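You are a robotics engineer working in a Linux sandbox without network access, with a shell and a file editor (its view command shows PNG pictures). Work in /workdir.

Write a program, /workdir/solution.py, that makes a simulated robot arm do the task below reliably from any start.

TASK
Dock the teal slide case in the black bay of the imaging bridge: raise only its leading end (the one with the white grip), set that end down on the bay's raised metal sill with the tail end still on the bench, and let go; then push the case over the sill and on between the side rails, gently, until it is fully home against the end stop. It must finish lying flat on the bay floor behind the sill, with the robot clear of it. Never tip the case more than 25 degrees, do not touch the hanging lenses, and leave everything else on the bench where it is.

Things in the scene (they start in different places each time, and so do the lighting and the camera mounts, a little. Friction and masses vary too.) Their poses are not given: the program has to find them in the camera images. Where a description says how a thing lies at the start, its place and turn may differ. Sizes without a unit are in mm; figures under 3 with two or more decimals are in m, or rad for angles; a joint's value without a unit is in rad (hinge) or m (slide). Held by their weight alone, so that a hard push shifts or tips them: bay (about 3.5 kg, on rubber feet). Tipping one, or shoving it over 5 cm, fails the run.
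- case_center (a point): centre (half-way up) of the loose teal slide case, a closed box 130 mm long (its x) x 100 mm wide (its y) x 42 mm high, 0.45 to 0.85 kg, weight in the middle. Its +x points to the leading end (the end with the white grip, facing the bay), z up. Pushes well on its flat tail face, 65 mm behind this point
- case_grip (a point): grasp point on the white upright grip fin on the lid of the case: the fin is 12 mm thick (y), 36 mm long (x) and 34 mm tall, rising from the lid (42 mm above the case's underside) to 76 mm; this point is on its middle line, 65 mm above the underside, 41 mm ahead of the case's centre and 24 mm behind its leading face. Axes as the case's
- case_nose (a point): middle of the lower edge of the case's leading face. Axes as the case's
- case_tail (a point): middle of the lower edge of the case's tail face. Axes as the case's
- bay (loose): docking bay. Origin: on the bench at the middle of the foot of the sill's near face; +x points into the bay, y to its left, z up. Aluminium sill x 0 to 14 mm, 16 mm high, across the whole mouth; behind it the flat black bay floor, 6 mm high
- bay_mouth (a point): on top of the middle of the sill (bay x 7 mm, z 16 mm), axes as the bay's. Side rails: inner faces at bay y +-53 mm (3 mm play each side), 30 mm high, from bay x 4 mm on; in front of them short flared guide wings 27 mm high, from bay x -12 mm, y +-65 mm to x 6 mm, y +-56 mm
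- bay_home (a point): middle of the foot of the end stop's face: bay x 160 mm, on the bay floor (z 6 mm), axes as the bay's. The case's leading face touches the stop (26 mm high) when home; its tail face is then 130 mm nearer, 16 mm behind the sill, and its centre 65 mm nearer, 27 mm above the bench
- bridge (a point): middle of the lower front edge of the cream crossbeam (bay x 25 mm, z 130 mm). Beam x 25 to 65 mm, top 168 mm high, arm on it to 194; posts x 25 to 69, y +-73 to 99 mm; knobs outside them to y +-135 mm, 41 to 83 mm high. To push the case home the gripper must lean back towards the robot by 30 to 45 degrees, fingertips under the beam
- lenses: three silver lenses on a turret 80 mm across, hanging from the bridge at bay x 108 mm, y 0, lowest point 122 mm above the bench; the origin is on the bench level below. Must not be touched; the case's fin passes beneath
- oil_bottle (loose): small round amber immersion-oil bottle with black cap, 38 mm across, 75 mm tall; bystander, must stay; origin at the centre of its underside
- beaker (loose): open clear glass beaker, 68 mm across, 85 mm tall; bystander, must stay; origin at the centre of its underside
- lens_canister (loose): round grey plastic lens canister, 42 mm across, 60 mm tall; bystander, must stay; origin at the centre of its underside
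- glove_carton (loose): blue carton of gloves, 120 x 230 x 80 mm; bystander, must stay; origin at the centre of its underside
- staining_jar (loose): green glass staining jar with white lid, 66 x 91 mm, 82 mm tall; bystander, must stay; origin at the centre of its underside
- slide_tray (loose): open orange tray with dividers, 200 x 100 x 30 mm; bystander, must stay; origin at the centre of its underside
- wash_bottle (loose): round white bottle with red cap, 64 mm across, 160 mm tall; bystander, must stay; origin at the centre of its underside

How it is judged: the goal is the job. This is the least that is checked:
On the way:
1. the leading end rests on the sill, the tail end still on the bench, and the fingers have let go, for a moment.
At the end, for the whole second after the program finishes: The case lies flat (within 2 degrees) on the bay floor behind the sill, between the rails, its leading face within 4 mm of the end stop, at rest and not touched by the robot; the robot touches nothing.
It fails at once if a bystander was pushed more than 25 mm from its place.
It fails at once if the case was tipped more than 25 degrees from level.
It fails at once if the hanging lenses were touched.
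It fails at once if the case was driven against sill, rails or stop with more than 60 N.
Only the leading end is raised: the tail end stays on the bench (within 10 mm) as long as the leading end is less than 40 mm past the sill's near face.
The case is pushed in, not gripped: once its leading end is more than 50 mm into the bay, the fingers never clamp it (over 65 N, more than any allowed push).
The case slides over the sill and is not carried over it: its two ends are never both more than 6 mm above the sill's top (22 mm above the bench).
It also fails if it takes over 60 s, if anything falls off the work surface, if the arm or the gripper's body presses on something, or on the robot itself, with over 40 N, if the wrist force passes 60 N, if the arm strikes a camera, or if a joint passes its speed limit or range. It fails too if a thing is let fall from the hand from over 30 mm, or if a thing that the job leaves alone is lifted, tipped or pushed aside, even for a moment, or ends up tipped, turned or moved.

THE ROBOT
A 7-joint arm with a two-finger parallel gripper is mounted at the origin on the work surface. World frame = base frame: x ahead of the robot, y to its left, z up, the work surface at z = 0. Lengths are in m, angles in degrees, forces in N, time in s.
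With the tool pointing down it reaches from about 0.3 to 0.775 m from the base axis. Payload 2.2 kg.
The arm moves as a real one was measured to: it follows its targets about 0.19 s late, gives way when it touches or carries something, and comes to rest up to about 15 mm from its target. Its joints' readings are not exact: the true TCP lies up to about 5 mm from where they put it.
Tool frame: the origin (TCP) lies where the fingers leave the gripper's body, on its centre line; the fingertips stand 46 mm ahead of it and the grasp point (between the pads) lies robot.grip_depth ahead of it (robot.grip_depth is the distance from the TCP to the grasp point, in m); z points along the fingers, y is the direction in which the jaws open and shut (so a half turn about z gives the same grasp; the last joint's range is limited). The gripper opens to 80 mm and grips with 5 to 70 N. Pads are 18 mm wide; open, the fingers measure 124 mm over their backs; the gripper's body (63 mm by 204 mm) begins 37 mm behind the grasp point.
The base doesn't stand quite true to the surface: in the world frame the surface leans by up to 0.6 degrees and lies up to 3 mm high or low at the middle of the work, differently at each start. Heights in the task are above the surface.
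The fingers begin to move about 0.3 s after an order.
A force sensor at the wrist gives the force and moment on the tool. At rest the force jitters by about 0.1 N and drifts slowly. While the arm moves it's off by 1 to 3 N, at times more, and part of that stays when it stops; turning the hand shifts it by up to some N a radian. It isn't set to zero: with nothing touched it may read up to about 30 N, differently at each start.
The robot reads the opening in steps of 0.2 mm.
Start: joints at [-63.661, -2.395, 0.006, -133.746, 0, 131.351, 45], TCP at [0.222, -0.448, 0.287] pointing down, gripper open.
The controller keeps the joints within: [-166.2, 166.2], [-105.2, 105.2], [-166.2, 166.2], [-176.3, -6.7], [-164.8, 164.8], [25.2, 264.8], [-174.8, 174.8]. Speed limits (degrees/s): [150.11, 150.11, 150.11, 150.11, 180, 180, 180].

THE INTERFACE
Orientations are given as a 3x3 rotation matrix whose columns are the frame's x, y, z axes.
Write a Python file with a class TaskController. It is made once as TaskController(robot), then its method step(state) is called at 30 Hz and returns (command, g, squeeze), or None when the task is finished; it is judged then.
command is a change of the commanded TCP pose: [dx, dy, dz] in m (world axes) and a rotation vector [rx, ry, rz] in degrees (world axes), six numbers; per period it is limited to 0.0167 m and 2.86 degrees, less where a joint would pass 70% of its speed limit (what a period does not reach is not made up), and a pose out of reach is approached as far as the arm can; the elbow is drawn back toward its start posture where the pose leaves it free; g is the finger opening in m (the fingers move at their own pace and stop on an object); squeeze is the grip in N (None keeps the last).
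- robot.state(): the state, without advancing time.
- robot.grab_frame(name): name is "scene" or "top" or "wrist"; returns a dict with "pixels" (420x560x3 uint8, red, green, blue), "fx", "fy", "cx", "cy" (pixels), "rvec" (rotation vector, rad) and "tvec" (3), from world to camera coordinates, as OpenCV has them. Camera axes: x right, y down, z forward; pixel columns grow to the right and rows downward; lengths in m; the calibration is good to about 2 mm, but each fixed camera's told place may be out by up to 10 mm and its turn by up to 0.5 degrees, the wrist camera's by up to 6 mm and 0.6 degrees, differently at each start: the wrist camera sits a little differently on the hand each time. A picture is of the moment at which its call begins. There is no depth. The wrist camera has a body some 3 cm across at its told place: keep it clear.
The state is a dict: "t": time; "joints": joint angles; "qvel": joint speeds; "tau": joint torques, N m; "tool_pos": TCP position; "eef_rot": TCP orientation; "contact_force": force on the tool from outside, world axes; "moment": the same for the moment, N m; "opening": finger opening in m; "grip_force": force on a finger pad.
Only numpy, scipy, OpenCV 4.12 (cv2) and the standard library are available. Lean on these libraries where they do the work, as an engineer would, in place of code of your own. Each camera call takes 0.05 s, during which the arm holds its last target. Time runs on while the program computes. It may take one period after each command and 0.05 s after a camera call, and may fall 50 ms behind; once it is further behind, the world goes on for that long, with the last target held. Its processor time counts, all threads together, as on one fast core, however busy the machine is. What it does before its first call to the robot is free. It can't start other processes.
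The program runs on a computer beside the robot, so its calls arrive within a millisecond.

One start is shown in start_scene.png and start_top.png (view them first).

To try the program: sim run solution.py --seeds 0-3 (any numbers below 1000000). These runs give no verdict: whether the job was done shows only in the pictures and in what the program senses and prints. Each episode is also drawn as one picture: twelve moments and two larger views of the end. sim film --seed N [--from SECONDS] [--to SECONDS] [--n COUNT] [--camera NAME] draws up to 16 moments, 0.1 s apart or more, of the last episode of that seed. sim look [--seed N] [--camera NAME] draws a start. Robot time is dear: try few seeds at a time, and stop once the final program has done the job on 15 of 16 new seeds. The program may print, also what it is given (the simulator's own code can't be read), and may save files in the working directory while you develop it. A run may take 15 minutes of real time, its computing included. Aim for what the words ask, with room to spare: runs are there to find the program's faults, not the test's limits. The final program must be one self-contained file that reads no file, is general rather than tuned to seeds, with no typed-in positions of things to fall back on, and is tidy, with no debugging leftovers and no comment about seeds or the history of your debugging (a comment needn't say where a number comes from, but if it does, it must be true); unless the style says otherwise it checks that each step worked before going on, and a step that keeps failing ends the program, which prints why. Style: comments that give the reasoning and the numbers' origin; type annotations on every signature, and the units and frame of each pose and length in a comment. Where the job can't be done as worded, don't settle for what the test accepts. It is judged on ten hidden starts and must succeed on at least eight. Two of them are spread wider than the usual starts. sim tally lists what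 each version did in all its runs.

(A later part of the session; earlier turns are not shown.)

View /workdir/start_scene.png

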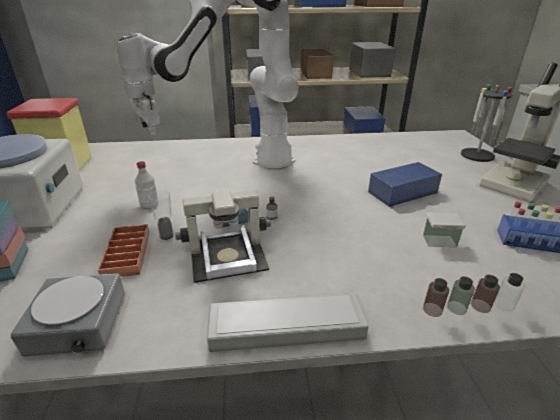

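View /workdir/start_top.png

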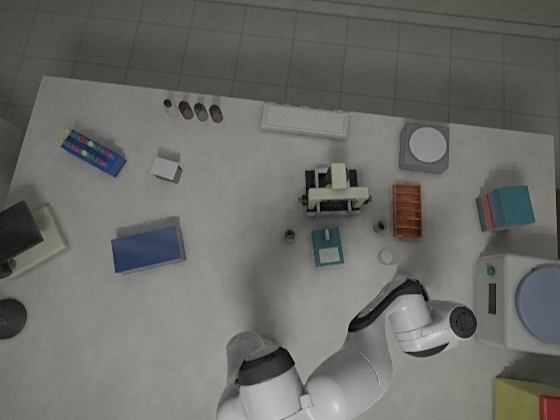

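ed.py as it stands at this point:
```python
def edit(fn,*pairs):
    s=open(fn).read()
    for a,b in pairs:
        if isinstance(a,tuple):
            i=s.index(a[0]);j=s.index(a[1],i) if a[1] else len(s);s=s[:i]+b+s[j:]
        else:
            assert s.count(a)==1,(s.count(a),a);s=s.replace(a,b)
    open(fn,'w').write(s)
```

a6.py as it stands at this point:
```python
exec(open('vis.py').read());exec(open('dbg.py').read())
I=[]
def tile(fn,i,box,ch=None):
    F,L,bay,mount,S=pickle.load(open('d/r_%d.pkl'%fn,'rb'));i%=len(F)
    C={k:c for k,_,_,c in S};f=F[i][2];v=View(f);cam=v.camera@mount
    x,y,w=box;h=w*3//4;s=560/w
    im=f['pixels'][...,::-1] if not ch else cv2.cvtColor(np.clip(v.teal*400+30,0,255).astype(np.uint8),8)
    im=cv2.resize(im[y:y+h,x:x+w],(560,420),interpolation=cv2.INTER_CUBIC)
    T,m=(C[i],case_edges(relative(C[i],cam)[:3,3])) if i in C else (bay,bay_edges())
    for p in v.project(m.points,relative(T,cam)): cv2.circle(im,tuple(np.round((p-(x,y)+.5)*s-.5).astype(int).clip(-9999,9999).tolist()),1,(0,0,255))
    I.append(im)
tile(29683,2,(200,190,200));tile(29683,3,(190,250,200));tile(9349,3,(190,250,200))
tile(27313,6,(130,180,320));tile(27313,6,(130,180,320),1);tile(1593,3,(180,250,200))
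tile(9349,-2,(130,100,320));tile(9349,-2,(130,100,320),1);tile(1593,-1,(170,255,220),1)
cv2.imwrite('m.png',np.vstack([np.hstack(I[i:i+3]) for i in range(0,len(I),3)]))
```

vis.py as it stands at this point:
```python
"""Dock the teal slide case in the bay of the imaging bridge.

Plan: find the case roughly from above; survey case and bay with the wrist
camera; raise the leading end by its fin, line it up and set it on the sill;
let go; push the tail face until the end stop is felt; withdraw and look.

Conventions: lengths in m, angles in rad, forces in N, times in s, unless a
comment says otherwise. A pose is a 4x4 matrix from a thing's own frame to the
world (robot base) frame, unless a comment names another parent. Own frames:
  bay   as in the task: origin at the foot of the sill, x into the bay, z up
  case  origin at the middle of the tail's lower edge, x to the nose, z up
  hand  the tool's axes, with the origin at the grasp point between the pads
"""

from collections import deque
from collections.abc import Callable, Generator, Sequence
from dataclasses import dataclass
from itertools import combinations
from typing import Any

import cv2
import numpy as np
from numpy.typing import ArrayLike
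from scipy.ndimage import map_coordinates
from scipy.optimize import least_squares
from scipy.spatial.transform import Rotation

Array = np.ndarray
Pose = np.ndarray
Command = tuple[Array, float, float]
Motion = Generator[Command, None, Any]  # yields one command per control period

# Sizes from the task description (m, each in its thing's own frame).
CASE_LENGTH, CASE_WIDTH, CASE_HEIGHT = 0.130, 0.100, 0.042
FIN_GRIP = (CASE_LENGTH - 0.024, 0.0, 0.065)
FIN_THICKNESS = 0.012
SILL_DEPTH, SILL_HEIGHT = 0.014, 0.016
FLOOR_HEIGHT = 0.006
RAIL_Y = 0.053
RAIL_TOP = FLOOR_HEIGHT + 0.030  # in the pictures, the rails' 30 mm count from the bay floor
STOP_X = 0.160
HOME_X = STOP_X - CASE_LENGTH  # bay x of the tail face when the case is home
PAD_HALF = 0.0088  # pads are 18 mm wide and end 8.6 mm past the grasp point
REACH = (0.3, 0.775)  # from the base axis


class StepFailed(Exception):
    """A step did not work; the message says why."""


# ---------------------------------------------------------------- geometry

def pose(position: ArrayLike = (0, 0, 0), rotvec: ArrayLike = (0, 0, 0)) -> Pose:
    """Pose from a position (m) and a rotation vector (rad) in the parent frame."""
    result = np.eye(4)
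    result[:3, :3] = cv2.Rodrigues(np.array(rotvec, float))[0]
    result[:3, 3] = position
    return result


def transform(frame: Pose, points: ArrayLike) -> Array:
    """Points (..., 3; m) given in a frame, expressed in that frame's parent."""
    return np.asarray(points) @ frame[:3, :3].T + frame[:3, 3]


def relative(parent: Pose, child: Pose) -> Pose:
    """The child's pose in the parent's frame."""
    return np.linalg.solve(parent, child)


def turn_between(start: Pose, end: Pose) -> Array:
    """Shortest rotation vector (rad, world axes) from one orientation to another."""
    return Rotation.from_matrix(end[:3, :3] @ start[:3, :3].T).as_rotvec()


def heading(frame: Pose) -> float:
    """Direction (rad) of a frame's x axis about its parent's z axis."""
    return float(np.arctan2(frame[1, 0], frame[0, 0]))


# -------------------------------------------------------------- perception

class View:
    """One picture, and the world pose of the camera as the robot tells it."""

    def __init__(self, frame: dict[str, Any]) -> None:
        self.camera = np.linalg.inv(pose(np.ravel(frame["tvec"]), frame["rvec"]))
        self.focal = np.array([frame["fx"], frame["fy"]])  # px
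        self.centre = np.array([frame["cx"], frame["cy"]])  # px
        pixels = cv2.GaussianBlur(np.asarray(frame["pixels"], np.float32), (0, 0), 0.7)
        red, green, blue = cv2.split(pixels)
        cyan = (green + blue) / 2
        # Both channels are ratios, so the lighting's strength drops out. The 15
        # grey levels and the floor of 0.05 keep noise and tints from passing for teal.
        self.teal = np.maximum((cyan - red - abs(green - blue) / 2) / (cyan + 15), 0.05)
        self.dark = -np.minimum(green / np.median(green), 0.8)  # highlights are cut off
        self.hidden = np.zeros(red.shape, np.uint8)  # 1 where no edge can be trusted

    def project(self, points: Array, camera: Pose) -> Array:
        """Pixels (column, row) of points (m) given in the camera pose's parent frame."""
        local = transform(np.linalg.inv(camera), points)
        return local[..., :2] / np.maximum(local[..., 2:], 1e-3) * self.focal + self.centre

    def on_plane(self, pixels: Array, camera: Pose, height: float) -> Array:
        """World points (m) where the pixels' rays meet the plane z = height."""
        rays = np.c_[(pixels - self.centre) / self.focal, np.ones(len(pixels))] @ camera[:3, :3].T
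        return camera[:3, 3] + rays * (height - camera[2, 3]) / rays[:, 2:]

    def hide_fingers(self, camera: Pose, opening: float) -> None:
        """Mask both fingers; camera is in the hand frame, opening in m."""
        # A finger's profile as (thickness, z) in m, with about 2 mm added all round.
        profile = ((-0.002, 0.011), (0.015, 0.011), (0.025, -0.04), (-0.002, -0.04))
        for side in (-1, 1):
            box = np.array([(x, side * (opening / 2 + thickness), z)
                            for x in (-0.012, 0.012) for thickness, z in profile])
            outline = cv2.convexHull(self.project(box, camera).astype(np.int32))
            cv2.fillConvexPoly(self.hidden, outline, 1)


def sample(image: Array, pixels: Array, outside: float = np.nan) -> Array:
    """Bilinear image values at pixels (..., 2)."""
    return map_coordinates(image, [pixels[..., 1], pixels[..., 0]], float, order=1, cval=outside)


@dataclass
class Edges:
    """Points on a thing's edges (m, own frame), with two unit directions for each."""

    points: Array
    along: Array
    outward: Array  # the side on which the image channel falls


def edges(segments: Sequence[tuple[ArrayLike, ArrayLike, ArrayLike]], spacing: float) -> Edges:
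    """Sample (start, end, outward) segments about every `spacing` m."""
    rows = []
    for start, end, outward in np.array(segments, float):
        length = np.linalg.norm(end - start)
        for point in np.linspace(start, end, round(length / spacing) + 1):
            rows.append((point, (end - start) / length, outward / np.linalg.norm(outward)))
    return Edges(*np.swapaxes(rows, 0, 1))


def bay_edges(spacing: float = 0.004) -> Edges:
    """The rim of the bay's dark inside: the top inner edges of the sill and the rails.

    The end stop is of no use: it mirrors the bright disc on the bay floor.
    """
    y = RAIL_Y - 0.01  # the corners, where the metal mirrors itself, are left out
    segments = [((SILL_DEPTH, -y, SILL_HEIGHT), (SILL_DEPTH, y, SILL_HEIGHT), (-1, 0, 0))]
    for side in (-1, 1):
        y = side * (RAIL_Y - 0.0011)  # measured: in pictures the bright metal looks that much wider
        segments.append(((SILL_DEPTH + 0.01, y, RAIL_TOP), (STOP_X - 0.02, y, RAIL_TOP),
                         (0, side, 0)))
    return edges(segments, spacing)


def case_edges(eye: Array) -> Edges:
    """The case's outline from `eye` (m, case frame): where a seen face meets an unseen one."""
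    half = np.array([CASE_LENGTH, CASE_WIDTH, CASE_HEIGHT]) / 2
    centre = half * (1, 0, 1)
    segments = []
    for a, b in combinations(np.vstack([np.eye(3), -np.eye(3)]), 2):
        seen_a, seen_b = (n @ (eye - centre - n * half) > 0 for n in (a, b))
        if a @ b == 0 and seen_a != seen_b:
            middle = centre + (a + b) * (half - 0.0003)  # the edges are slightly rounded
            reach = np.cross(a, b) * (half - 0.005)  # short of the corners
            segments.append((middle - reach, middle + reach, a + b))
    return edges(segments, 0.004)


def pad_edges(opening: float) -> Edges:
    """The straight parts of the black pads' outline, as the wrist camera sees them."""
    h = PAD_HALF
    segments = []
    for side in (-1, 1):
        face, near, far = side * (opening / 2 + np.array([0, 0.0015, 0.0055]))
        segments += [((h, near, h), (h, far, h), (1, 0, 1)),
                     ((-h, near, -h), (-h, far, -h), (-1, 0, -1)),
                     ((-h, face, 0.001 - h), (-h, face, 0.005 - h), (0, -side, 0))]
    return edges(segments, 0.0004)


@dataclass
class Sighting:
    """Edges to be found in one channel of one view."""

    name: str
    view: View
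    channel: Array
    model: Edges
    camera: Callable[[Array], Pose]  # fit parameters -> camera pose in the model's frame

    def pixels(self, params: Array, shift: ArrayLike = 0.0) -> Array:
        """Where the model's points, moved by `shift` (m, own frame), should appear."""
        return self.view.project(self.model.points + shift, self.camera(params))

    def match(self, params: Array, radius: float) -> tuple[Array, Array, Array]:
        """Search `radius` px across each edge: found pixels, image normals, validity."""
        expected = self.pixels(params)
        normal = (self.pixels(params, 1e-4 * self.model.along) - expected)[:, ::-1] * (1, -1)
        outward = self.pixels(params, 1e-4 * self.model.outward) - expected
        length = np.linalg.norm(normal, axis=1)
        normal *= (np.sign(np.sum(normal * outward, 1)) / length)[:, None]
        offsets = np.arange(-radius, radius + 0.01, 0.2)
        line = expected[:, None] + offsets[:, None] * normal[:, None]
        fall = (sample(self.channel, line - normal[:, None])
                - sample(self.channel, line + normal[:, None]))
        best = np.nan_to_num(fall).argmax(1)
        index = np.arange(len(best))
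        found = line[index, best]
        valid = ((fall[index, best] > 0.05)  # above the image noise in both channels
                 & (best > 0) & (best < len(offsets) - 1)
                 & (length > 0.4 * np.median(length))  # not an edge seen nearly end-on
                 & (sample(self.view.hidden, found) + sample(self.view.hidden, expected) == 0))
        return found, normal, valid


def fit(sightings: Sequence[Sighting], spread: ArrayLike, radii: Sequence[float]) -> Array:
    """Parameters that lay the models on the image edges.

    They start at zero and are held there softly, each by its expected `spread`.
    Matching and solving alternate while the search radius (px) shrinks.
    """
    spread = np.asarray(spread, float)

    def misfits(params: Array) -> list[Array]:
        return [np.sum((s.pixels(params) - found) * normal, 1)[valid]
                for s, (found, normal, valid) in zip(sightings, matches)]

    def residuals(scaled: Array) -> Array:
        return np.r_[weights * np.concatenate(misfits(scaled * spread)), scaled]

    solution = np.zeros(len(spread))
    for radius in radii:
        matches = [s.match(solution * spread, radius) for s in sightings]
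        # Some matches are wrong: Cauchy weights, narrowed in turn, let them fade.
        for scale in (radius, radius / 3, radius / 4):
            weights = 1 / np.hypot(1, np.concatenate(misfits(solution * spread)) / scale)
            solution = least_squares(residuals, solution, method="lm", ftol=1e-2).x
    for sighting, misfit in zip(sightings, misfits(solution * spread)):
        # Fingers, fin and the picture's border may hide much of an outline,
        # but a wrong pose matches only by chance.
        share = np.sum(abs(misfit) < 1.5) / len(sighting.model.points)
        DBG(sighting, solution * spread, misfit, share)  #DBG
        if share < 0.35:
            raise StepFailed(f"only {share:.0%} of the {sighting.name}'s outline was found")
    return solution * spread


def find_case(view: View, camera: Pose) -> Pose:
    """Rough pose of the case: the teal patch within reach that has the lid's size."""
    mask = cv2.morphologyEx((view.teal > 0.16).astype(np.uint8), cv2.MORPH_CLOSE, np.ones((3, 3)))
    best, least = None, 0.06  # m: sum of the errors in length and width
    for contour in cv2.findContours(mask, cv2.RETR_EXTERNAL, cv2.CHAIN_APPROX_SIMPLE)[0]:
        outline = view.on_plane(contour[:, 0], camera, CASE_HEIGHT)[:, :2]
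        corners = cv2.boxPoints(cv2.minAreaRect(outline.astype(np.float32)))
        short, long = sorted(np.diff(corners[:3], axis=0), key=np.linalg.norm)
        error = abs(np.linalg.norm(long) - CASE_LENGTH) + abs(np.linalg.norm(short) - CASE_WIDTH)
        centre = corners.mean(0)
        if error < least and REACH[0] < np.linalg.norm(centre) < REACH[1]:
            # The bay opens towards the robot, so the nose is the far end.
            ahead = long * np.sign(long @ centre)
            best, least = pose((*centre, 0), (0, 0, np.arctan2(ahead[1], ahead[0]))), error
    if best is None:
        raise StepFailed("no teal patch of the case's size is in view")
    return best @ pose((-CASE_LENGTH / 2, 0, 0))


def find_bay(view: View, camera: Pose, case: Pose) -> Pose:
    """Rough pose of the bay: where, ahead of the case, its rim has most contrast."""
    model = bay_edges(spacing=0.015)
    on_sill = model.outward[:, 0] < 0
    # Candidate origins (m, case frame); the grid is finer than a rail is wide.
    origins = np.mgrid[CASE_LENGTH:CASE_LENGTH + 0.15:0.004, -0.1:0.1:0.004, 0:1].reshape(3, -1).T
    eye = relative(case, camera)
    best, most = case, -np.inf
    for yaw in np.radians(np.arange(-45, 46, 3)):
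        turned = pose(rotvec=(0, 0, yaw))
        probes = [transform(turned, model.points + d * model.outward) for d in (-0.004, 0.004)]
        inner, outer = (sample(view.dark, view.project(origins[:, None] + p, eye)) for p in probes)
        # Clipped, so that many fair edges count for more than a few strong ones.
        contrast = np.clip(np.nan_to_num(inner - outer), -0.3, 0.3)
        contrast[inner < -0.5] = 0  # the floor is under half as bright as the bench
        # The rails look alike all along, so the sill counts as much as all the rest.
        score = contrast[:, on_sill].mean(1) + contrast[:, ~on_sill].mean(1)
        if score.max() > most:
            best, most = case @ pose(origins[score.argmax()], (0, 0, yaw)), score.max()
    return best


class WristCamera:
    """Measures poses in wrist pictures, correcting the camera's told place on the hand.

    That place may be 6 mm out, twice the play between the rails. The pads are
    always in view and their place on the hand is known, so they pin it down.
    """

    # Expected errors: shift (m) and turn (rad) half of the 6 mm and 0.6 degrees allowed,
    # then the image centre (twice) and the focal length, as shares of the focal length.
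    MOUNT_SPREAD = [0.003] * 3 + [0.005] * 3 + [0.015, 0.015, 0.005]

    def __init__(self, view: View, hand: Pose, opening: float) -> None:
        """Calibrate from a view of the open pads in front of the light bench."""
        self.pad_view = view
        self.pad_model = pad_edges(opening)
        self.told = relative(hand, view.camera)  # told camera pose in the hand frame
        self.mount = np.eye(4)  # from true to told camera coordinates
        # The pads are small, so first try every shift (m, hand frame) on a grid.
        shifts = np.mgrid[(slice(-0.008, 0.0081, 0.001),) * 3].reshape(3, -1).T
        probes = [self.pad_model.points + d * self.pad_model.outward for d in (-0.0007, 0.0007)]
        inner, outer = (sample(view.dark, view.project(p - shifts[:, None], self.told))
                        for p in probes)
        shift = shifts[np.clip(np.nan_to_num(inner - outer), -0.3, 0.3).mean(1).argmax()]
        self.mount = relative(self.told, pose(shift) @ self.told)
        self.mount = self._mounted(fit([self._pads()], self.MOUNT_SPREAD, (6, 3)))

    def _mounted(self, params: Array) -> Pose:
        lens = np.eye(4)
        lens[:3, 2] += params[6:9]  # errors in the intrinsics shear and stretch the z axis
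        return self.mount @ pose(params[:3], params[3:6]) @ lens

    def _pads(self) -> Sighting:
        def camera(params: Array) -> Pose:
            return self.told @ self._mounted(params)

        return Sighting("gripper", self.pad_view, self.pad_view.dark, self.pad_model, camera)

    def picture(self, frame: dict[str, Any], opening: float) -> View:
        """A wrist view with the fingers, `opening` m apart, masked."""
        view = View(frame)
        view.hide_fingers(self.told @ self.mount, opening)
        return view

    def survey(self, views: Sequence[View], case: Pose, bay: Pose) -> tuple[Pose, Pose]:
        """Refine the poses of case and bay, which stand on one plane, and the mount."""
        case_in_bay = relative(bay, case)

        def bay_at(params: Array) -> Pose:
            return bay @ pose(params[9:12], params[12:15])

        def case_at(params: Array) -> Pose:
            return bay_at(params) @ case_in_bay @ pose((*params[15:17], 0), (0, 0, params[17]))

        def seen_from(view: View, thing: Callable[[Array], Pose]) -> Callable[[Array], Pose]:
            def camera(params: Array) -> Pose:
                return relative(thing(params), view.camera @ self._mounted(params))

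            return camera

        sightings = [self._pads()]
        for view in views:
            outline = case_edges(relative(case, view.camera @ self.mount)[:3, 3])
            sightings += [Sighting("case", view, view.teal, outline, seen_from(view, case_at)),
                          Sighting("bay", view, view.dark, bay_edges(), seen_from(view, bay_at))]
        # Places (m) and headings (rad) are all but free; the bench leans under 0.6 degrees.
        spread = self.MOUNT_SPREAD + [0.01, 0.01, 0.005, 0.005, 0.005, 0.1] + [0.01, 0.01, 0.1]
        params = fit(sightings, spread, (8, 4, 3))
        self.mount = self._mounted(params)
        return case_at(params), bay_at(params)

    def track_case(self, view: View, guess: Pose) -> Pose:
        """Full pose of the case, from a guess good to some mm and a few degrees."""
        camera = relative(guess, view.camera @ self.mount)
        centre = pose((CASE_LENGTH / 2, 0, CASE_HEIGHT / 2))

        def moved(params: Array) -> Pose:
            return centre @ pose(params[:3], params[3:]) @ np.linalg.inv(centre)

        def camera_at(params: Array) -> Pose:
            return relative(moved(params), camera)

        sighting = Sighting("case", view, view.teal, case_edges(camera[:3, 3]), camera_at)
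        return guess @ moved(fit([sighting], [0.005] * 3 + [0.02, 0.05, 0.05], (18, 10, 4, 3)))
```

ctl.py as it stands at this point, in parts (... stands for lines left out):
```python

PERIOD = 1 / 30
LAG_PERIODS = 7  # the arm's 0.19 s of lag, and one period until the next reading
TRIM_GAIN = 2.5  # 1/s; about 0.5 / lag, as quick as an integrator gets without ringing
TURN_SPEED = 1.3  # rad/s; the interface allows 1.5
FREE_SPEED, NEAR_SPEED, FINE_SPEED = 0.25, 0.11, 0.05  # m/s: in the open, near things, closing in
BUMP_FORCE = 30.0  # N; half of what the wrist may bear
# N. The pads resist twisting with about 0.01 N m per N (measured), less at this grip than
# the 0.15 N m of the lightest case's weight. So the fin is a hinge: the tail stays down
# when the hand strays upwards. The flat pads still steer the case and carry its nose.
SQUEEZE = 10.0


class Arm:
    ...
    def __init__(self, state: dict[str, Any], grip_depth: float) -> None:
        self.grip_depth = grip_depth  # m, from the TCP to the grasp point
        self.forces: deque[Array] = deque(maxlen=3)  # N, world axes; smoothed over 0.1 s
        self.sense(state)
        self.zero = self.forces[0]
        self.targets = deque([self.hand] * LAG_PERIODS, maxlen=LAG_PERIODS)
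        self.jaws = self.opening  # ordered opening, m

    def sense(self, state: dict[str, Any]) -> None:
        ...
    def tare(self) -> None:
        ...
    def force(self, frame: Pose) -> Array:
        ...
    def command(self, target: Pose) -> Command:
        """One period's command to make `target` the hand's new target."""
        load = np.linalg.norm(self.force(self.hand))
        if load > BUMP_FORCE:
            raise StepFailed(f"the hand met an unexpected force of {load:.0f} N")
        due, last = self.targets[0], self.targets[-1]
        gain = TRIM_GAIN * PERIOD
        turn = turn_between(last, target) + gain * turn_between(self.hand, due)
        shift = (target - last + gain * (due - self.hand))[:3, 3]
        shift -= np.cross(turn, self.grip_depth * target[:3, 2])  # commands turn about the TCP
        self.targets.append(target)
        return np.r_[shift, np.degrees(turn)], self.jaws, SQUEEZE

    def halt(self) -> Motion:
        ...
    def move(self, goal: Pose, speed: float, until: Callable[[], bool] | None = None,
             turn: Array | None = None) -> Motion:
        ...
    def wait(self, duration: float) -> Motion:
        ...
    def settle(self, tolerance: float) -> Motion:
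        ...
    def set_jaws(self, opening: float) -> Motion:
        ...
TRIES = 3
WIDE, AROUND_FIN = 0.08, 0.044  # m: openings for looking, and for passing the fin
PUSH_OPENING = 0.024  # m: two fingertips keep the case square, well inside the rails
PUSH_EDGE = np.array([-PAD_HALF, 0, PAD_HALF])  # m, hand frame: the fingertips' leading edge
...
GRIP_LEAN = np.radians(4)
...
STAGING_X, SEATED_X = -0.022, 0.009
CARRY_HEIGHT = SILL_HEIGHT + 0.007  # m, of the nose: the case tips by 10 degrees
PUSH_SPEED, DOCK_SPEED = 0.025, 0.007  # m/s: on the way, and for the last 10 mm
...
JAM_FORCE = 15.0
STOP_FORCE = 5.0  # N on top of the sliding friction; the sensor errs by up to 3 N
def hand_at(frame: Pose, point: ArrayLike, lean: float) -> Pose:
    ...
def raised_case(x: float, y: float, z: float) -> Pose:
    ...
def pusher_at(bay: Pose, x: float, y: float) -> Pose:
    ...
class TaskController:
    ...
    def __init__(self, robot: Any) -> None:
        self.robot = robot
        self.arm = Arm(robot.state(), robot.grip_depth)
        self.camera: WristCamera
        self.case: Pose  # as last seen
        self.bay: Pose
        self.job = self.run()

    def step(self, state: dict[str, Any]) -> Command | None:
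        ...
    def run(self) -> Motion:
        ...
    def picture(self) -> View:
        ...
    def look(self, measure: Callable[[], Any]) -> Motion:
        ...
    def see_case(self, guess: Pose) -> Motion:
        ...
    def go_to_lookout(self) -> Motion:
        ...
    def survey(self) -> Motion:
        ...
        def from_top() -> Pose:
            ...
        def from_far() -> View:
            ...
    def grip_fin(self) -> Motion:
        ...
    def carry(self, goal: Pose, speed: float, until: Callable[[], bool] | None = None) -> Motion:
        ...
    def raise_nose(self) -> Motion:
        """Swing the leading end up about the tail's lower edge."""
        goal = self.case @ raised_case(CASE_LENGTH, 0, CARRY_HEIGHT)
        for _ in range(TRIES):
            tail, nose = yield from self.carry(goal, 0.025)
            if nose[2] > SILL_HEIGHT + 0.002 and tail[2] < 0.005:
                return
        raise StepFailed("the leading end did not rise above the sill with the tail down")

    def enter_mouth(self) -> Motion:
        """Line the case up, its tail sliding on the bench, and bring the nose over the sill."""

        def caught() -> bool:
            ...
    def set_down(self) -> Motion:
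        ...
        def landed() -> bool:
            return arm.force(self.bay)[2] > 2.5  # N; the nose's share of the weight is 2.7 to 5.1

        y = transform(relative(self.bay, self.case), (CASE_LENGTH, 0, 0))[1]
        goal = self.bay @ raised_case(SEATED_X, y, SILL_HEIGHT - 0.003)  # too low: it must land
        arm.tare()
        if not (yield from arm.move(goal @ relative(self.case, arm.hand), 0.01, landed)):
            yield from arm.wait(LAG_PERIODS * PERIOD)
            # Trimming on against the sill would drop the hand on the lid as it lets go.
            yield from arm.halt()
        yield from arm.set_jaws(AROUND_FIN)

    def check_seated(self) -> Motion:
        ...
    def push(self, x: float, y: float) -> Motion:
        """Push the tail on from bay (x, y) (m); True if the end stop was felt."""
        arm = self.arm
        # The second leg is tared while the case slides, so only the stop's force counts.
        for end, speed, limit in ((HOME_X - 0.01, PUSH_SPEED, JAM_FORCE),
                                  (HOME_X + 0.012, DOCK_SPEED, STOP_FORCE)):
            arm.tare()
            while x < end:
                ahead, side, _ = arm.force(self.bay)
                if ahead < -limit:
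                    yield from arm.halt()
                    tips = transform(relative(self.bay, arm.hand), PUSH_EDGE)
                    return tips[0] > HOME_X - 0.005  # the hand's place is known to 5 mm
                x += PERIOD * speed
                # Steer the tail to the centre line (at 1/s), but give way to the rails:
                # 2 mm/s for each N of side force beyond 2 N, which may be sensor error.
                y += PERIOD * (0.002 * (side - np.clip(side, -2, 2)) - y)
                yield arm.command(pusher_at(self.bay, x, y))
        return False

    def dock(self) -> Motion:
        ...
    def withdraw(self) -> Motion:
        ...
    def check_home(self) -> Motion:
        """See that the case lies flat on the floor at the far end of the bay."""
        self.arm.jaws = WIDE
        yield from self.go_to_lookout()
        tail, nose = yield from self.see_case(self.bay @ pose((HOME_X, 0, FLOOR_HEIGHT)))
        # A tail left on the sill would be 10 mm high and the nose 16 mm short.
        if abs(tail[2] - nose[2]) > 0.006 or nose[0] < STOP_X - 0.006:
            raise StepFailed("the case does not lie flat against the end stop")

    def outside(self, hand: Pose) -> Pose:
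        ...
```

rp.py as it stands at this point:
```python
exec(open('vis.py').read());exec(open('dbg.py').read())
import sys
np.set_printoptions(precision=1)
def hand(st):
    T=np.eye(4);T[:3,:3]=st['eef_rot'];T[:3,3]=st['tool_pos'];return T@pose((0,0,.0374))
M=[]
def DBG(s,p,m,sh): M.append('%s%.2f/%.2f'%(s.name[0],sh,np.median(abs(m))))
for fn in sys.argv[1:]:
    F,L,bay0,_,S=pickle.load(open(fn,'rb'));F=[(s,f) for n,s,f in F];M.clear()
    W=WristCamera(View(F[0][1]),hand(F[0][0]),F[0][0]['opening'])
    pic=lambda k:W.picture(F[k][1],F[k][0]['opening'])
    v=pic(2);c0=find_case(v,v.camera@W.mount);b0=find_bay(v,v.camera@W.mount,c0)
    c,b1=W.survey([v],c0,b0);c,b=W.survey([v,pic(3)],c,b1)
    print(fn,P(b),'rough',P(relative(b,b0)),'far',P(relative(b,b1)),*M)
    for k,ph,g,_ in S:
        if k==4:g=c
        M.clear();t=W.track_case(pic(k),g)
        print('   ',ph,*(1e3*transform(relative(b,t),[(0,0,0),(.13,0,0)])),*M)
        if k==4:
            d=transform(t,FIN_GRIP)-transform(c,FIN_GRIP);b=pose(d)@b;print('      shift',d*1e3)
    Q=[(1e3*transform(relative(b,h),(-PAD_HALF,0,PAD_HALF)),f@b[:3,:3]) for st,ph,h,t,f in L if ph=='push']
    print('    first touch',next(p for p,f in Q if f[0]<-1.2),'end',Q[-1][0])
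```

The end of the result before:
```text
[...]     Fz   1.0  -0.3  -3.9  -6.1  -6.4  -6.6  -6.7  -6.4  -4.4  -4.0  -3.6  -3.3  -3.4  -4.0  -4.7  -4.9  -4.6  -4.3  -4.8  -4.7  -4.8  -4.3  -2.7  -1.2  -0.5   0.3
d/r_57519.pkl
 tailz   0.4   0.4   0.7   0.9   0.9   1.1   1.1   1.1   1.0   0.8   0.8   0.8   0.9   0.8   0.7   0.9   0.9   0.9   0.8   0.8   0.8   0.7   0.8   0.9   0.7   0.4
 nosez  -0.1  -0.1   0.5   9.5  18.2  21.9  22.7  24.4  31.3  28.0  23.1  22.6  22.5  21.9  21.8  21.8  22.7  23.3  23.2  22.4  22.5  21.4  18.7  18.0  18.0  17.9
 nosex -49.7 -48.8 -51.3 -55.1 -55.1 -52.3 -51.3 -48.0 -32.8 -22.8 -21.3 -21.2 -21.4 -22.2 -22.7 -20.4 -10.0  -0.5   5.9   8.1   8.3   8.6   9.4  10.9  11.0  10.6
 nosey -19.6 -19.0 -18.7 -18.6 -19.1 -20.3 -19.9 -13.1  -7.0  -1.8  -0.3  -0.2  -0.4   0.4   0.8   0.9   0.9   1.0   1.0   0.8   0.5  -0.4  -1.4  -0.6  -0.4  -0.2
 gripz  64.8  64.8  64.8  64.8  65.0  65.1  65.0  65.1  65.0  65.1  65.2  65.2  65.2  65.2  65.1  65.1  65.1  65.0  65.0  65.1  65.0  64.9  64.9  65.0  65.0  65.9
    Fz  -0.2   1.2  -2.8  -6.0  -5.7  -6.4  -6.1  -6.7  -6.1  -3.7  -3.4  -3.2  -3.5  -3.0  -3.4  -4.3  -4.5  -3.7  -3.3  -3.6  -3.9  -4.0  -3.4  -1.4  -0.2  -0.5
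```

```bash
cd /workdir; python3 - <<'E'
s=open('a6.py').read();s=s[:s.index('tile(29683,2')]
exec(s)
tile(12300,-1,(170,255,220));tile(12300,-1,(170,255,220),1);tile(57519,-1,(170,255,220),1)
tile(49228,1,(230,180,100));tile(49228,1,(230,180,100),1);tile(49228,2,(0,0,560))
cv2.imwrite('m.png',np.vstack([np.hstack(I[i:i+3]) for i in range(0,len(I),3)]))
import glob
for fn in glob.glob('d/r_*'):
    F,L,bay,mount,S=pickle.load(open(fn,'rb'));v=View(F[1][2]);print(fn,P(find_case(v,v.camera)),P(S[0][3]))
E
```

View /workdir/m.png

```text
d/r_1593.pkl [398.07  70.3    0.  ] [0.   0.   6.27] [409.59  58.93   1.19] [0.4  0.34 5.56]
Traceback (most recent call last):
  File "<stdin>", line 8, in <module>
  File "<string>", line 266, in find_case
StepFailed: no teal patch of the case's size is in view
```

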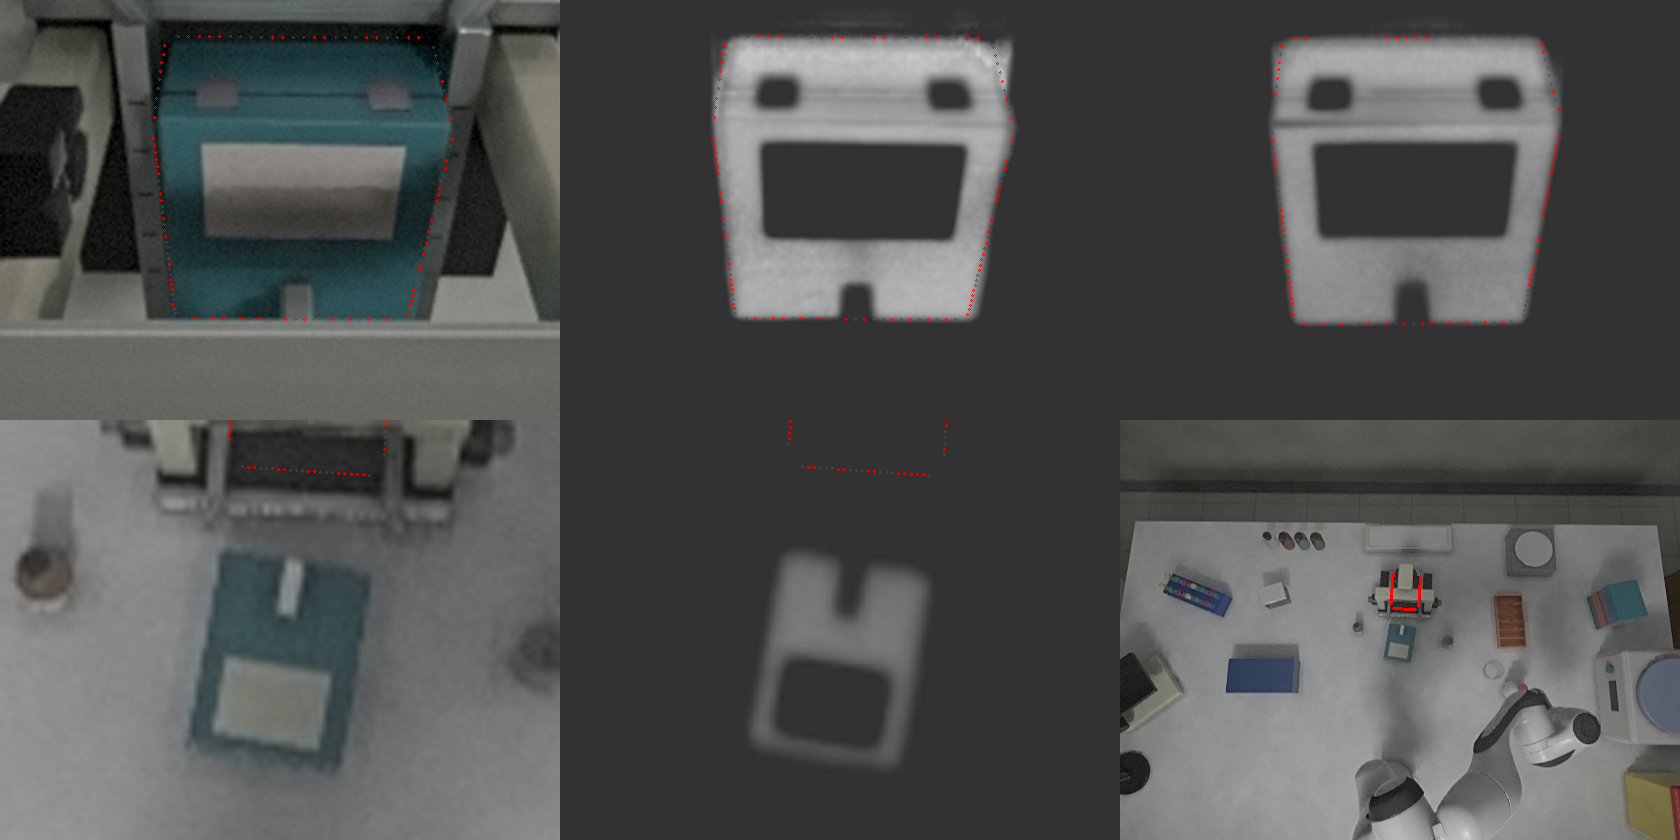

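```bash
cd /workdir; python3 - <<'E'
from ed import edit
edit('vis.py',
('''        red, green, blue = cv2.split(pixels)
''','''        # The brightest third of every view is mostly grey bench: it gives the white balance.
        coarse = pixels[::8, ::8].reshape(-1, 3)
        white = np.median(coarse[coarse.sum(1) >= np.percentile(coarse.sum(1), 67)], axis=0)
        red, green, blue = cv2.split(pixels * (white.mean() / white))
'''),
("(cyan + 15), 0.05)","(cyan + 15), 0.03)"),("floor of 0.05","floor of 0.03"),
(('    mask = cv2.morphologyEx','        outline = view.on_plane'),'''    contours = []
    for level in (0.06, 0.09, 0.13, 0.18, 0.25):  # glare can wash out over half the colour
        mask = (view.teal > level).astype(np.uint8)
        contours += cv2.findContours(mask, cv2.RETR_EXTERNAL, cv2.CHAIN_APPROX_SIMPLE)[0]
    best, least = None, 0.04  # m: sum of the errors in length and width
    for contour in contours:
'''),
('''def case_edges(eye: Array) -> Edges:''','''def case_edges(eye: Array, lid_only: bool = False) -> Edges:'''),
('if a @ b == 0 and seen_a != seen_b:','if a @ b == 0 and seen_a != seen_b and (a[2] + b[2] > 0 or not lid_only):'),
('''        sighting = Sighting("case", view, view.teal, case_edges(camera[:3, 3]), camera_at)
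''','''        # Near the bay, the lower edges are hidden by the sill or mirrored in the rails.
        outline = case_edges(camera[:3, 3], lid_only=True)
        sighting = Sighting("case", view, view.teal, outline, camera_at)
'''))
edit('ctl.py',
(('# N. The pads resist','\n\nclass Arm'),''),
('self.jaws, SQUEEZE','self.jaws, self.squeeze'),
('''# ordered opening, m
''','''# ordered opening, m
        self.squeeze = 11.0  # ordered grip, N: just enough to lift the heaviest case by its fin
'''),
('''            if nose[2] > SILL_HEIGHT + 0.002 and tail[2] < 0.005:
                return
''','''            if nose[2] > SILL_HEIGHT + 0.002 and tail[2] < 0.005:
                # The fin should be a hinge, so that the tail stays down when the hand strays
                # upwards. The pads resist twisting with 10 N mm per N of grip (measured) and
                # the weight has a 33 mm lever: a grip of 1.5 times the load gives way easily.
                self.arm.squeeze = float(np.clip(-1.5 * self.arm.force(self.bay)[2], 8, 11))
                return
'''),
('''            yield from arm.halt()
        yield from arm.set_jaws(AROUND_FIN)
''','''            yield from arm.halt()
        yield from arm.set_jaws(AROUND_FIN)
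        self.case = self.bay @ raised_case(SEATED_X, y, SILL_HEIGHT)
'''),("# as last seen","# as last seen or placed"),
('''        self.arm.jaws = WIDE
        yield from self.go_to_lookout()
''','''        self.arm.jaws = WIDE
        # A low view shows heights best; the depth has been felt at the stop already.
        yield from self.arm.move(hand_at(self.bay, (-0.06, 0, 0.115), np.radians(30)), NEAR_SPEED)
        yield from self.arm.settle(0.003)
'''),
('''        if abs(tail[2] - nose[2]) > 0.006 or nose[0] < STOP_X - 0.006:''','''        if max(tail[2], nose[2]) > FLOOR_HEIGHT + 0.005 or nose[0] < STOP_X - 0.012:'''),
)
edit('hook.py',('SNAP=True','SNAP=False'))
edit('rp.py',("F=[(s,f) for n,s,f in F];M.clear()","o=sum(n=='top' for n,_,_ in F)-1;F=[(s,f) for n,s,f in F];M.clear();F=F[:2]+F[2+o:];S=[(k-o,*r) for k,*r in S];v=View(F[1][1]);top=find_case(v,v.camera)"),("'rough'","'top',P(relative(c,top)),'rough'"))
E
OMP_NUM_THREADS=1 python3 rp.py d/r_* | grep -v -E 'enter|raise'
cat > pr.py <<'E'
np.set_printoptions(precision=1,suppress=True)
def run(self):
    arm=self.arm
    g=hand_at(pose((.46,-.05,0)),(0,0,.24),0);t=turn_between(arm.hand,g);t*=1-2*np.pi/np.linalg.norm(t)
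    yield from arm.move(g,.25,turn=t)
    for a in(20,32,40,48,10):
        g=hand_at(pose((.49,-.05,0),(0,0,np.radians(a))),(0,0,.11),GRIP_LEAN)
        yield from arm.move(g,NEAR_SPEED);yield from arm.wait(1)
        print(a,1e3*(arm.hand-g)[:3,3],np.degrees(turn_between(g,arm.hand)),self.robot.state()['joints'])
TaskController.run=run
E
cat vis.py ctl.py pr.py > p2.py; sim run p2.py --seeds 4
```

```text
d/r_12300.pkl [588.8 135.4   1.6] [ 0.3  0.  -4.7] top [-0.2 -7.2 -1.7] [-0.3 -0.1 -0.2] rough [ 3.5 -4.1 -1.6] [-0.3 -0.  -2.7] far [ 3.6 -5.7  1. ] [-0.3 -0.2 -0.9] g0.67/0.08 g0.67/0.08 c0.96/0.20 b0.88/0.21 g0.67/0.07 c0.96/0.37 b0.88/0.38 c0.68/0.21 b0.94/0.21
    grip_fin [-189.8    8.7    0.1] [-65.5 -29.6  -0.6] c0.55/0.19
      shift [ 1.  -2.5 -0.5]
    grip_fin [-190.4   11.6    0.5] [-65.5 -24.4  -0.1] c0.58/0.19
    check_seated [-117.1    0.7    0.7] [11.7  2.8 17.8] c0.79/0.39
    after [16.9  3.  10.5] [146.8   4.4   4. ] c0.94/0.33
    first touch [-119.9   -1.1   22.7] end [29.9  0.3 37.7]
d/r_1593.pkl [593.1  91.3   0.5] [0.3 0.  9. ] top [-11.2  11.4  -0.7] [-0.2 -0.   0.4] rough [ 1.  -6.1 -0.5] [-0.2 -0.  -1. ] far [ 0.1 -5.3  0.4] [-0.2 -0.2 -0.7] g0.67/0.06 g0.67/0.08 c0.96/0.22 b0.90/0.19 g0.67/0.05 c0.96/0.20 b0.90/0.25 c0.79/0.21 b0.98/0.21
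    grip_fin [-186.4   -3.3    0.6] [-56.6 -11.1  -0.1] c0.56/0.17
      shift [ 0.5 -1.4  0. ]
    grip_fin [-186.6   -1.5    0.5] [-56.7  -7.9  -0. ] c0.60/0.20
    check_seated [-115.9    0.3   -0.1] [12.7  2.1 18.9] c0.83/0.23
    after [33.3  1.5  7.3] [163.3   0.4   3.3] c0.94/0.28
    first touch [-121.5    0.2   23.2] end [29.9  0.3 37.5]
d/r_49228.pkl [593.9 -40.1   4.4] [-0.2 -0.6 -3.4] top [-6.7 -4.2 -2.6] [0.1 0.6 1.4] rough [-4.2  2.  -4.3] [ 0.2  0.6 -0.6] far [-2.6 -0.2 -1.8] [ 0.1  0.4 -0.1] g0.67/0.11 g0.67/0.03 c0.96/0.19 b0.73/0.19 g0.67/0.00 c0.96/0.19 b0.72/0.20 c0.95/0.21 b1.00/0.22
    grip_fin [-168.8   17.2   -0.1] [-39.6   2.7  -0.7] c0.55/0.19
      shift [-0.2  0.2 -0.6]
    grip_fin [-168.4   17.     0.4] [-39.2   2.4  -0.2] c0.59/0.18
    check_seated [-114.5   -1.5    0.7] [14.3 -0.3 18.4] c0.84/0.20
    after [33.6 -0.   5.4] [163.6  -0.2   5.5] c0.97/0.19
    first touch [-122.2   -2.7   22.8] end [28.8 -0.1 38.1]
d/r_57519.pkl [603.9   2.8   3.5] [ 0.3 -0.1 -8.8] top [-9.6 -1.3 -3.2] [-0.3  0.   0.1] rough [ 1.1 -4.4 -3.5] [-0.3  0.1 -1. ] far [ 0.1 -4.3 -0.3] [-0.3 -0.1 -0.7] g0.67/0.09 g0.67/0.01 c0.96/0.22 b0.85/0.14 g0.67/0.05 c0.96/0.22 b0.85/0.40 c0.90/0.22 b0.93/0.36
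    grip_fin [-176.8    4.1    0.2] [-49.9 -23.8  -0.3] c0.56/0.20
      shift [ 0.1 -2.3 -0.2]
    grip_fin [-177.     6.7    0.4] [-49.7 -19.6  -0. ] c0.59/0.19
    check_seated [-115.5   -0.1   -0.1] [13.1  0.9 19.2] c0.80/0.21
    after [25.5  0.9  6. ] [155.5   0.8   4. ] c0.97/0.20
    first touch [-121.1   -0.2   20.3] end [29.2  0.4 37.8]
seed 4: ran (15.17 s)
  peaks (forces smoothed over 0.04 s; joint_speed as a share of its limit): {'wrist_N': 1.08, 'joint_speed': 0.41}
  printed:
    20 [ 0.7 -0.5  0.2] [ 0.  -0.   0.1] [  -9.5   12.6    3.4 -141.3    2.7  157.5 -163.8]
    32 [ 0.5  0.1 -0.3] [ 0.  -0.4  0.5] [ -21.4   13.1   14.4 -141.3   -1.5  157.5 -173.5]
    40 [0.7 1.2 0.3] [ 0.1 -0.   0.2] [ -40.3   15.2   32.  -140.6  -12.   155.7 -173.7]
    48 [ 1.4  1.7 -0.4] [ 0.3 -0.   0.2] [ -56.    19.7   46.4 -139.5  -23.6  153.4 -173.7]
    10 [-0.4  0.2 -0.2] [ 0.  -0.  -0.6] [ -32.4   13.9   24.6 -141.5  -11.8  157.6 -142.3]
seed 4 drawn, picture: /workdir/pics/film_13_4.png
1 run
```

```bash
cd /workdir; rm d/x_*; cat vis.py ctl.py hook.py > dev.py; sim run dev.py --seeds 5,7-11 | cut -c1-230
```

```text
seed 5: ran (41.58 s, 0.43 s of it while the program computed)
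  peaks (forces smoothed over 0.04 s; joint_speed as a share of its limit): {'wrist_N': 10.3, 'joint_speed': 0.67}
  printed:
    7.1 bay [589.2 135.2   1.5] [ 0.4  0.  -4.6] case [-191.    10.8    0. ] [  0.    0.  -17.4] mount [-6.   5.8 -1. ] ['g 0.67/0.08', 'g 0.67/0.07', 'c 0.96/0.19', 'b 0.88/0.18', 'g 0.67/0.06', 'c 0.96/0.22', 'b 0.88/0.42', 'c 0
    10.7 grip_fin     tail [-190.1    9.     0. ] nose [-65.9 -29.3  -0.2] rpy [  0.9   0.1 -17.2] dfin [ 1.5 -2.1 -0.2] F [-0.1 -0.3 -0.2] ['c 0.55/0.21']
    11.6 grip_fin     tail [-190.5   12.     0.2] nose [-65.7 -24.3  -0.1] rpy [  0.9   0.1 -16.2] dfin [ 0.3  2.4 -0.1] F [-0.4 -0.6  0.8] ['c 0.57/0.20']
    13.6 raise_nose   tail [-190.4   12.1    0.9] nose [-67.7 -25.5  21.9] rpy [  0.9  -9.3 -17. ] dfin [ 0.3 -0.1 -0.4] F [-0.2  0.1 -7.8] ['c 0.57/0.20']
    15.9 enter_mouth  tail [-151.4    2.     1.1] nose [-23.    0.8  20.9] rpy [ 0.3 -8.8 -0.5] dfin [-0.5  0.4 -0.2] F [-0.2  0.7  2.7] ['c 0.57/0.22']
    18.1 enter_mouth  tail [-119.9   -0.3    1.5] nose [ 8.5  0.1 21.7] rpy [ 0.  -9.   0.2] dfin [ 0.3  0.  -0.1] F [-0.1 -0.4 -0.3] ['c 0.57/0.23']
    22.8 check_seated tail [-117.     1.     0.4] nose [11.8  3.2 18.1] rpy [ 1.9 -7.8  0.9] dfin [2.2 0.4 1.4] F [0.5 0.1 4.3] ['c 0.83/0.38']
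    36.5 push end [29.9  0.5 37.6] [-5.7  0.   5.8]
    40.2 after        tail [32.1  4.2  7. ] nose [162.    6.9   5. ] rpy [0.8 0.9 1.2] dfin [ 3.1  5.5 -0.7] F [ 2.2 -0.1  0.5] ['c 0.86/0.22']
    The case is docked.
    jmin [ -63.7  -20.   -57.8 -157.7  -43.4  131.3 -126.4] jmax [  80.    45.9    9.7 -127.3   21.9  215.2   45. ]
    d/r_12300.pkl
seed 7: ran (25.54 s, 0.41 s of it while the program computed)
  peaks (forces smoothed over 0.04 s; joint_speed as a share of its limit): {'wrist_N': 5.12, 'joint_speed': 0.25}
  printed:
    7.6 bay [545.  196.8   3.4] [ 0.5 -0.2 -6.1] case [-159.9   12.8    0. ] [ 0.  0. 12.] mount [-0.2 -0.9  1.8] ['g 0.67/0.03', 'g 0.67/0.07', 'c 0.95/0.22', 'b 0.88/0.17', 'g 0.67/0.15', 'c 0.94/0.23', 'b 0.66/0.22', 'c 0.82/0.
    10.1 grip_fin     tail [-161.8   12.4   -1.2] nose [-34.6  39.2   1.2] rpy [ 0.1 -1.1 11.9] dfin [-3.2 -0.3  0.7] F [0.  0.2 0.1] ['c 0.55/0.18']
    10.9 grip_fin     tail [-158.9   13.2   -2. ] nose [-31.8  40.6   0.6] rpy [-0.  -1.1 12.2] dfin [-0.2  0.5  0.1] F [-0.4 -0.3  0.2] ['c 0.59/0.20']
    13.9 raise_nose   tail [-158.7   12.9   -1.3] nose [-34.1  39.5  24.5] rpy [  0.2 -11.4  12. ] dfin [-0.2 -0.3 -0.2] F [ 0.2  0.3 -5. ] ['c 0.59/0.20']
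    16.6 enter_mouth  tail [-149.8    2.    -1.5] nose [-22.    1.4  22.3] rpy [  0.3 -10.6  -0.3] dfin [ 0.   0.  -0.1] F [-0.3  0.3  1.8] ['c 0.59/0.20']
    18.8 enter_mouth  tail [-118.1    0.2   -1.2] nose [ 9.9  0.5 21.8] rpy [  0.3 -10.2   0.2] dfin [ 0.2 -0.  -0.5] F [-0.3 -0.7  0.2] ['c 0.58/0.20']
    24.2 check_seated tail [-120.6    0.2    0. ] nose [9.4 2.4 1.5] rpy [ 0.2 -0.6  1. ] dfin [  6.    1.3 -12.2] F [0.7 0.2 2.7] ['c 0.95/0.28']
    Stopped: the leading end did not stay on the sill.
    jmin [ -63.7  -25.3  -14.2 -157.6  -13.   130.7 -125.4] jmax [  37.3   25.    10.4 -125.     3.7  172.6   45. ]
    d/r_68297.pkl
seed 8: ran (39.81 s, 0.42 s of it while the program computed)
  peaks (forces smoothed over 0.04 s; joint_speed as a share of its limit): {'wrist_N': 8.85, 'joint_speed': 0.34}
  printed:
    7.2 bay [587.6  98.4   0.4] [ 0.2 -0.   5.8] case [-171.3   -1.7    0. ] [ 0.   0.  -4.9] mount [-1.5 -0.8  1.7] ['g 0.67/0.08', 'g 0.67/0.05', 'c 0.96/0.24', 'b 0.83/0.19', 'g 0.67/0.03', 'c 0.96/0.22', 'b 0.83/0.41', 'c 0.96
    9.6 grip_fin     tail [-171.    -3.2   -0. ] nose [-41.5 -14.3   0. ] rpy [ 0.4 -0.  -4.9] dfin [ 0.4 -1.9  0. ] F [-0.3  0.8 -0.3] ['c 0.55/0.19']
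    10.4 grip_fin     tail [-171.3   -1.    -0. ] nose [-41.7 -10.5  -0.1] rpy [ 0.3  0.  -4.2] dfin [-0.1  1.7 -0.1] F [-0.1  0.1  0.2] ['c 0.59/0.30']
    13.4 raise_nose   tail [-170.3    0.5    0.6] nose [-42.8  -9.9  23.7] rpy [  1.6 -10.2  -4.7] dfin [ 0.9 -0.8 -0.2] F [ 0.2 -0.  -5.9] ['c 0.60/0.22']
    15.8 enter_mouth  tail [-150.3    1.4    0.5] nose [-22.1   0.9  22.3] rpy [-0.1 -9.6 -0.3] dfin [-1.3  0.7 -0.1] F [0.6 0.4 2.9] ['c 0.60/0.22']
    18.1 enter_mouth  tail [-119.4   -1.2    0.5] nose [ 8.7 -0.3 22.4] rpy [-0.  -9.7  0.4] dfin [-0.3 -0.1  0.3] F [-1.1 -0.5 -0.6] ['c 0.58/0.23']
    22.8 check_seated tail [-116.4   -0.     0.5] nose [12.2  1.6 19.1] rpy [-0.4 -8.2  0.7] dfin [2.3 2.  2.2] F [ 0.2 -0.2  3.5] ['c 0.85/0.20']
    34.8 push end [29.9  0.4 37.9] [-5.6  0.7  4.9]
    38.5 after        tail [30.   4.   8.1] nose [160.    4.5   6.3] rpy [0.4 0.8 0.2] dfin [0.8 4.  0.7] F [1.1 0.5 0.6] ['c 0.92/0.22']
    The case is docked.
    jmin [ -63.7  -16.   -12.3 -160.9   -5.2  131.3 -134.3] jmax [  24.2   43.3    9.5 -128.4    5.7  224.9   45. ]
    d/r_7088.pkl
seed 9: ran (39.95 s, 0.4 s of it while the program computed)
  peaks (forces smoothed over 0.04 s; joint_speed as a share of its limit): {'wrist_N': 9.06, 'joint_speed': 0.35}
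  printed:
    7.5 bay [602.9  15.3   1.5] [-0.  -0.2  5.5] case [-173.7   10.6   -0. ] [ 0.   0.  15.8] mount [-6.1 -0.9  2.6] ['g 0.67/0.04', 'g 0.67/0.01', 'c 0.96/0.22', 'b 0.71/0.21', 'g 0.67/0.05', 'c 0.93/0.22', 'b 0.71/0.37', 'c 0.92
    10.1 grip_fin     tail [-173.3   10.2   -0.2] nose [-48.3  45.9  -1.7] rpy [ 0.1  0.7 16. ] dfin [ 1.1 -0.3 -1.5] F [ 0.1  0.3 -0.3] ['c 0.55/0.21']
    10.9 grip_fin     tail [-174.4    9.2    1.3] nose [-49.6  45.9  -0.3] rpy [ 0.1  0.7 16.4] dfin [-0.2 -0.2  0. ] F [-0.1  0.2  0.1] ['c 0.60/0.19']
    13.8 raise_nose   tail [-173.1   10.3    1.8] nose [-50.5  47.6  23.9] rpy [-0.2 -9.8 16.9] dfin [0.4 0.3 0.1] F [ 0.2 -0.3 -5.3] ['c 0.55/0.28']
    16.1 enter_mouth  tail [-151.3    0.3    1.4] nose [-22.8   0.1  21.4] rpy [ 0.3 -8.9 -0.1] dfin [-0.7 -0.4 -0.1] F [-0.2  0.4  2.4] ['c 0.59/0.20']
    18.3 enter_mouth  tail [-120.1    0.2    1.4] nose [ 8.3  0.3 21.9] rpy [ 0.4 -9.1  0.1] dfin [ 0.3 -0.1 -0.2] F [-0.5 -0.1  0.6] ['c 0.59/0.27']
    23.1 check_seated tail [-116.4    1.6    1. ] nose [12.4  1.9 18.9] rpy [ 1.6 -7.9  0.2] dfin [ 2.7 -0.3  2.1] F [ 0.3 -0.   2.3] ['c 0.86/0.34']
    34.9 push end [28.8  0.3 37.5] [-5.5  0.2  4.6]
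    38.6 after        tail [32.5  2.5  7.5] nose [162.4   3.7   6.2] rpy [0.5 0.6 0.5] dfin [3.1 2.8 0.4] F [ 0.9 -0.2  0. ] ['c 0.88/0.37']
    The case is docked.
    jmin [ -63.7  -13.6   -0.5 -159.5   -6.4  131.  -159.4] jmax [   2.1   44.    19.2 -125.7   11.2  223.9   45. ]
    d/r_7667.pkl
seed 10: ran (39.28 s, 0.37 s of it while the program computed)
  peaks (forces smoothed over 0.04 s; joint_speed as a share of its limit): {'wrist_N': 8.41, 'joint_speed': 0.34}
  printed:
    7.0 bay [594.8 -82.1   2.5] [ 0.4  0.1 -7.5] case [-179.9  -40.6    0. ] [ 0.   0.  12.8] mount [-1.1 -2.4 -3.2] ['g 0.67/0.08', 'g 0.67/0.02', 'c 0.96/0.21', 'b 0.87/0.20', 'g 0.67/0.04', 'c 0.96/0.21', 'b 0.88/0.42', 'c 0.92
    9.4 grip_fin     tail [-180.   -42.3   -0.1] nose [-53.3 -13.   -0.1] rpy [-0.1  0.  13. ] dfin [-0.5 -1.2 -0.1] F [ 0.3 -0.2 -0.6] ['c 0.57/0.17']
    10.2 grip_fin     tail [-179.7  -41.5    0.1] nose [-53.4 -10.8  -0.1] rpy [ 0.   0.1 13.6] dfin [ 0.1  0.5 -0.1] F [-0.6  0.1  0.7] ['c 0.60/0.20']
    13.2 raise_nose   tail [-179.1  -39.7    0.5] nose [-54.9  -8.7  23.3] rpy [  0.6 -10.1  14. ] dfin [ 0.1 -0.2 -0.4] F [ 0.8  0.2 -5.2] ['c 0.59/0.18']
    15.1 enter_mouth  tail [-149.5   -0.2    0.1] nose [-21.3   0.   21.7] rpy [ 0.3 -9.5  0.1] dfin [ 0.1 -0.1 -0.2] F [-0.1 -0.4  1.9] ['c 0.61/0.21']
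    17.3 enter_mouth  tail [-118.6    0.1    0.2] nose [ 9.4 -0.3 23.1] rpy [  0.1 -10.2  -0.2] dfin [0.1 0.1 0.1] F [-0.3  0.5  0.2] ['c 0.60/0.20']
    22.3 check_seated tail [-115.2   -0.3    0.3] nose [13.5  1.1 18.6] rpy [ 0.6 -8.1  0.6] dfin [3.7 0.3 1.6] F [ 0.7 -0.3  2.5] ['c 0.85/0.20']
    34.3 push end [29.8  0.2 36.8] [-5.6  0.1  4.6]
    37.9 after        tail [32.2  2.7  9. ] nose [162.2   2.8   6. ] rpy [-0.3  1.3  0. ] dfin [3.7 3.2 0.5] F [0.7 0.1 0.4] ['c 0.95/0.40']
    The case is docked.
    jmin [ -63.7   -8.8   -2.9 -160.2   -2.4  131.3 -160. ] jmax [  -4.3   43.3   12.1 -127.9    8.   223.9   45. ]
    d/r_52885.pkl
seed 11: ran (41.38 s, 0.33 s of it while the program computed)
  peaks (forces smoothed over 0.04 s; joint_speed as a share of its limit): {'wrist_N': 8.0, 'joint_speed': 0.69}
  printed:
    7.2 bay [575.1  98.4  -2. ] [  0.2  -0.5 -10. ] case [-189.2   46.1    0. ] [  0.    0.  -14.1] mount [-4.4 -3.2 -2.9] ['g 0.67/0.11', 'g 0.67/0.14', 'c 0.96/0.20', 'b 0.67/0.20', 'g 0.67/0.17', 'c 0.96/0.20', 'b 0.67/0.20', '
    9.6 grip_fin     tail [-189.7   44.2    0.3] nose [-63.6  12.6   0. ] rpy [ -0.4   0.1 -14.1] dfin [ 0.1 -1.5  0.1] F [-0.3  0.1 -0.2] ['c 0.77/0.21']
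    10.4 grip_fin     tail [-189.1   46.8    0.2] nose [-62.5  17.   -0.3] rpy [ -0.3   0.2 -13.2] dfin [ 0.1  2.5 -0.2] F [ 0.3  0.3 -0.8] ['c 0.81/0.23']
    13.4 raise_nose   tail [-188.6   47.5    0.6] nose [-64.3  16.5  23. ] rpy [ -0.2  -9.9 -14. ] dfin [ 0.   0.2 -0.2] F [-0.4  0.  -5.5] ['c 0.81/0.20']
    15.7 enter_mouth  tail [-150.4    0.1    0.7] nose [-22.2   0.1  22.2] rpy [ 0.2 -9.5  0. ] dfin [ 0.1 -0.4  0.1] F [-0.4  0.2  2.5] ['c 0.59/0.21']
    18.0 enter_mouth  tail [-118.8    0.6    0.7] nose [ 9.6  0.6 21.5] rpy [ 1.1 -9.2 -0. ] dfin [ 0.8 -0.9 -0.4] F [ 0.1 -0.1 -0.7] ['c 0.56/0.28']
    22.6 check_seated tail [-116.1    1.3    0.6] nose [12.6  2.4 18.8] rpy [ 0.2 -8.1  0.5] dfin [2.8 1.4 1.9] F [ 0.3 -0.4  4.5] ['c 0.81/0.25']
    36.3 push end [29.8  0.6 37.1] [-5.4  0.4  4.3]
    40.0 after        tail [31.3  6.6  4.4] nose [161.3   7.7   5.8] rpy [ 0.6 -0.6  0.5] dfin [ 0.6  6.8 -0.5] F [0.7 0.4 1.1] ['c 0.87/0.33']
    The case is docked.
    jmin [ -63.7  -22.   -66.9 -159.8  -70.1  131.3 -126. ] jmax [  87.6   49.1    8.9 -131.    26.3  216.    45. ]
    d/r_45865.pkl
seed 5 drawn, picture: /workdir/pics/film_19_5.png
seed 7 drawn, picture: /workdir/pics/film_19_7.png
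seed 8 drawn, picture: /workdir/pics/film_19_8.png
seed 9 drawn, picture: /workdir/pics/film_19_9.png
seed 10 drawn, picture: /workdir/pics/film_19_10.png
seed 11 drawn, picture: /workdir/pics/film_19_11.png
6 run
```

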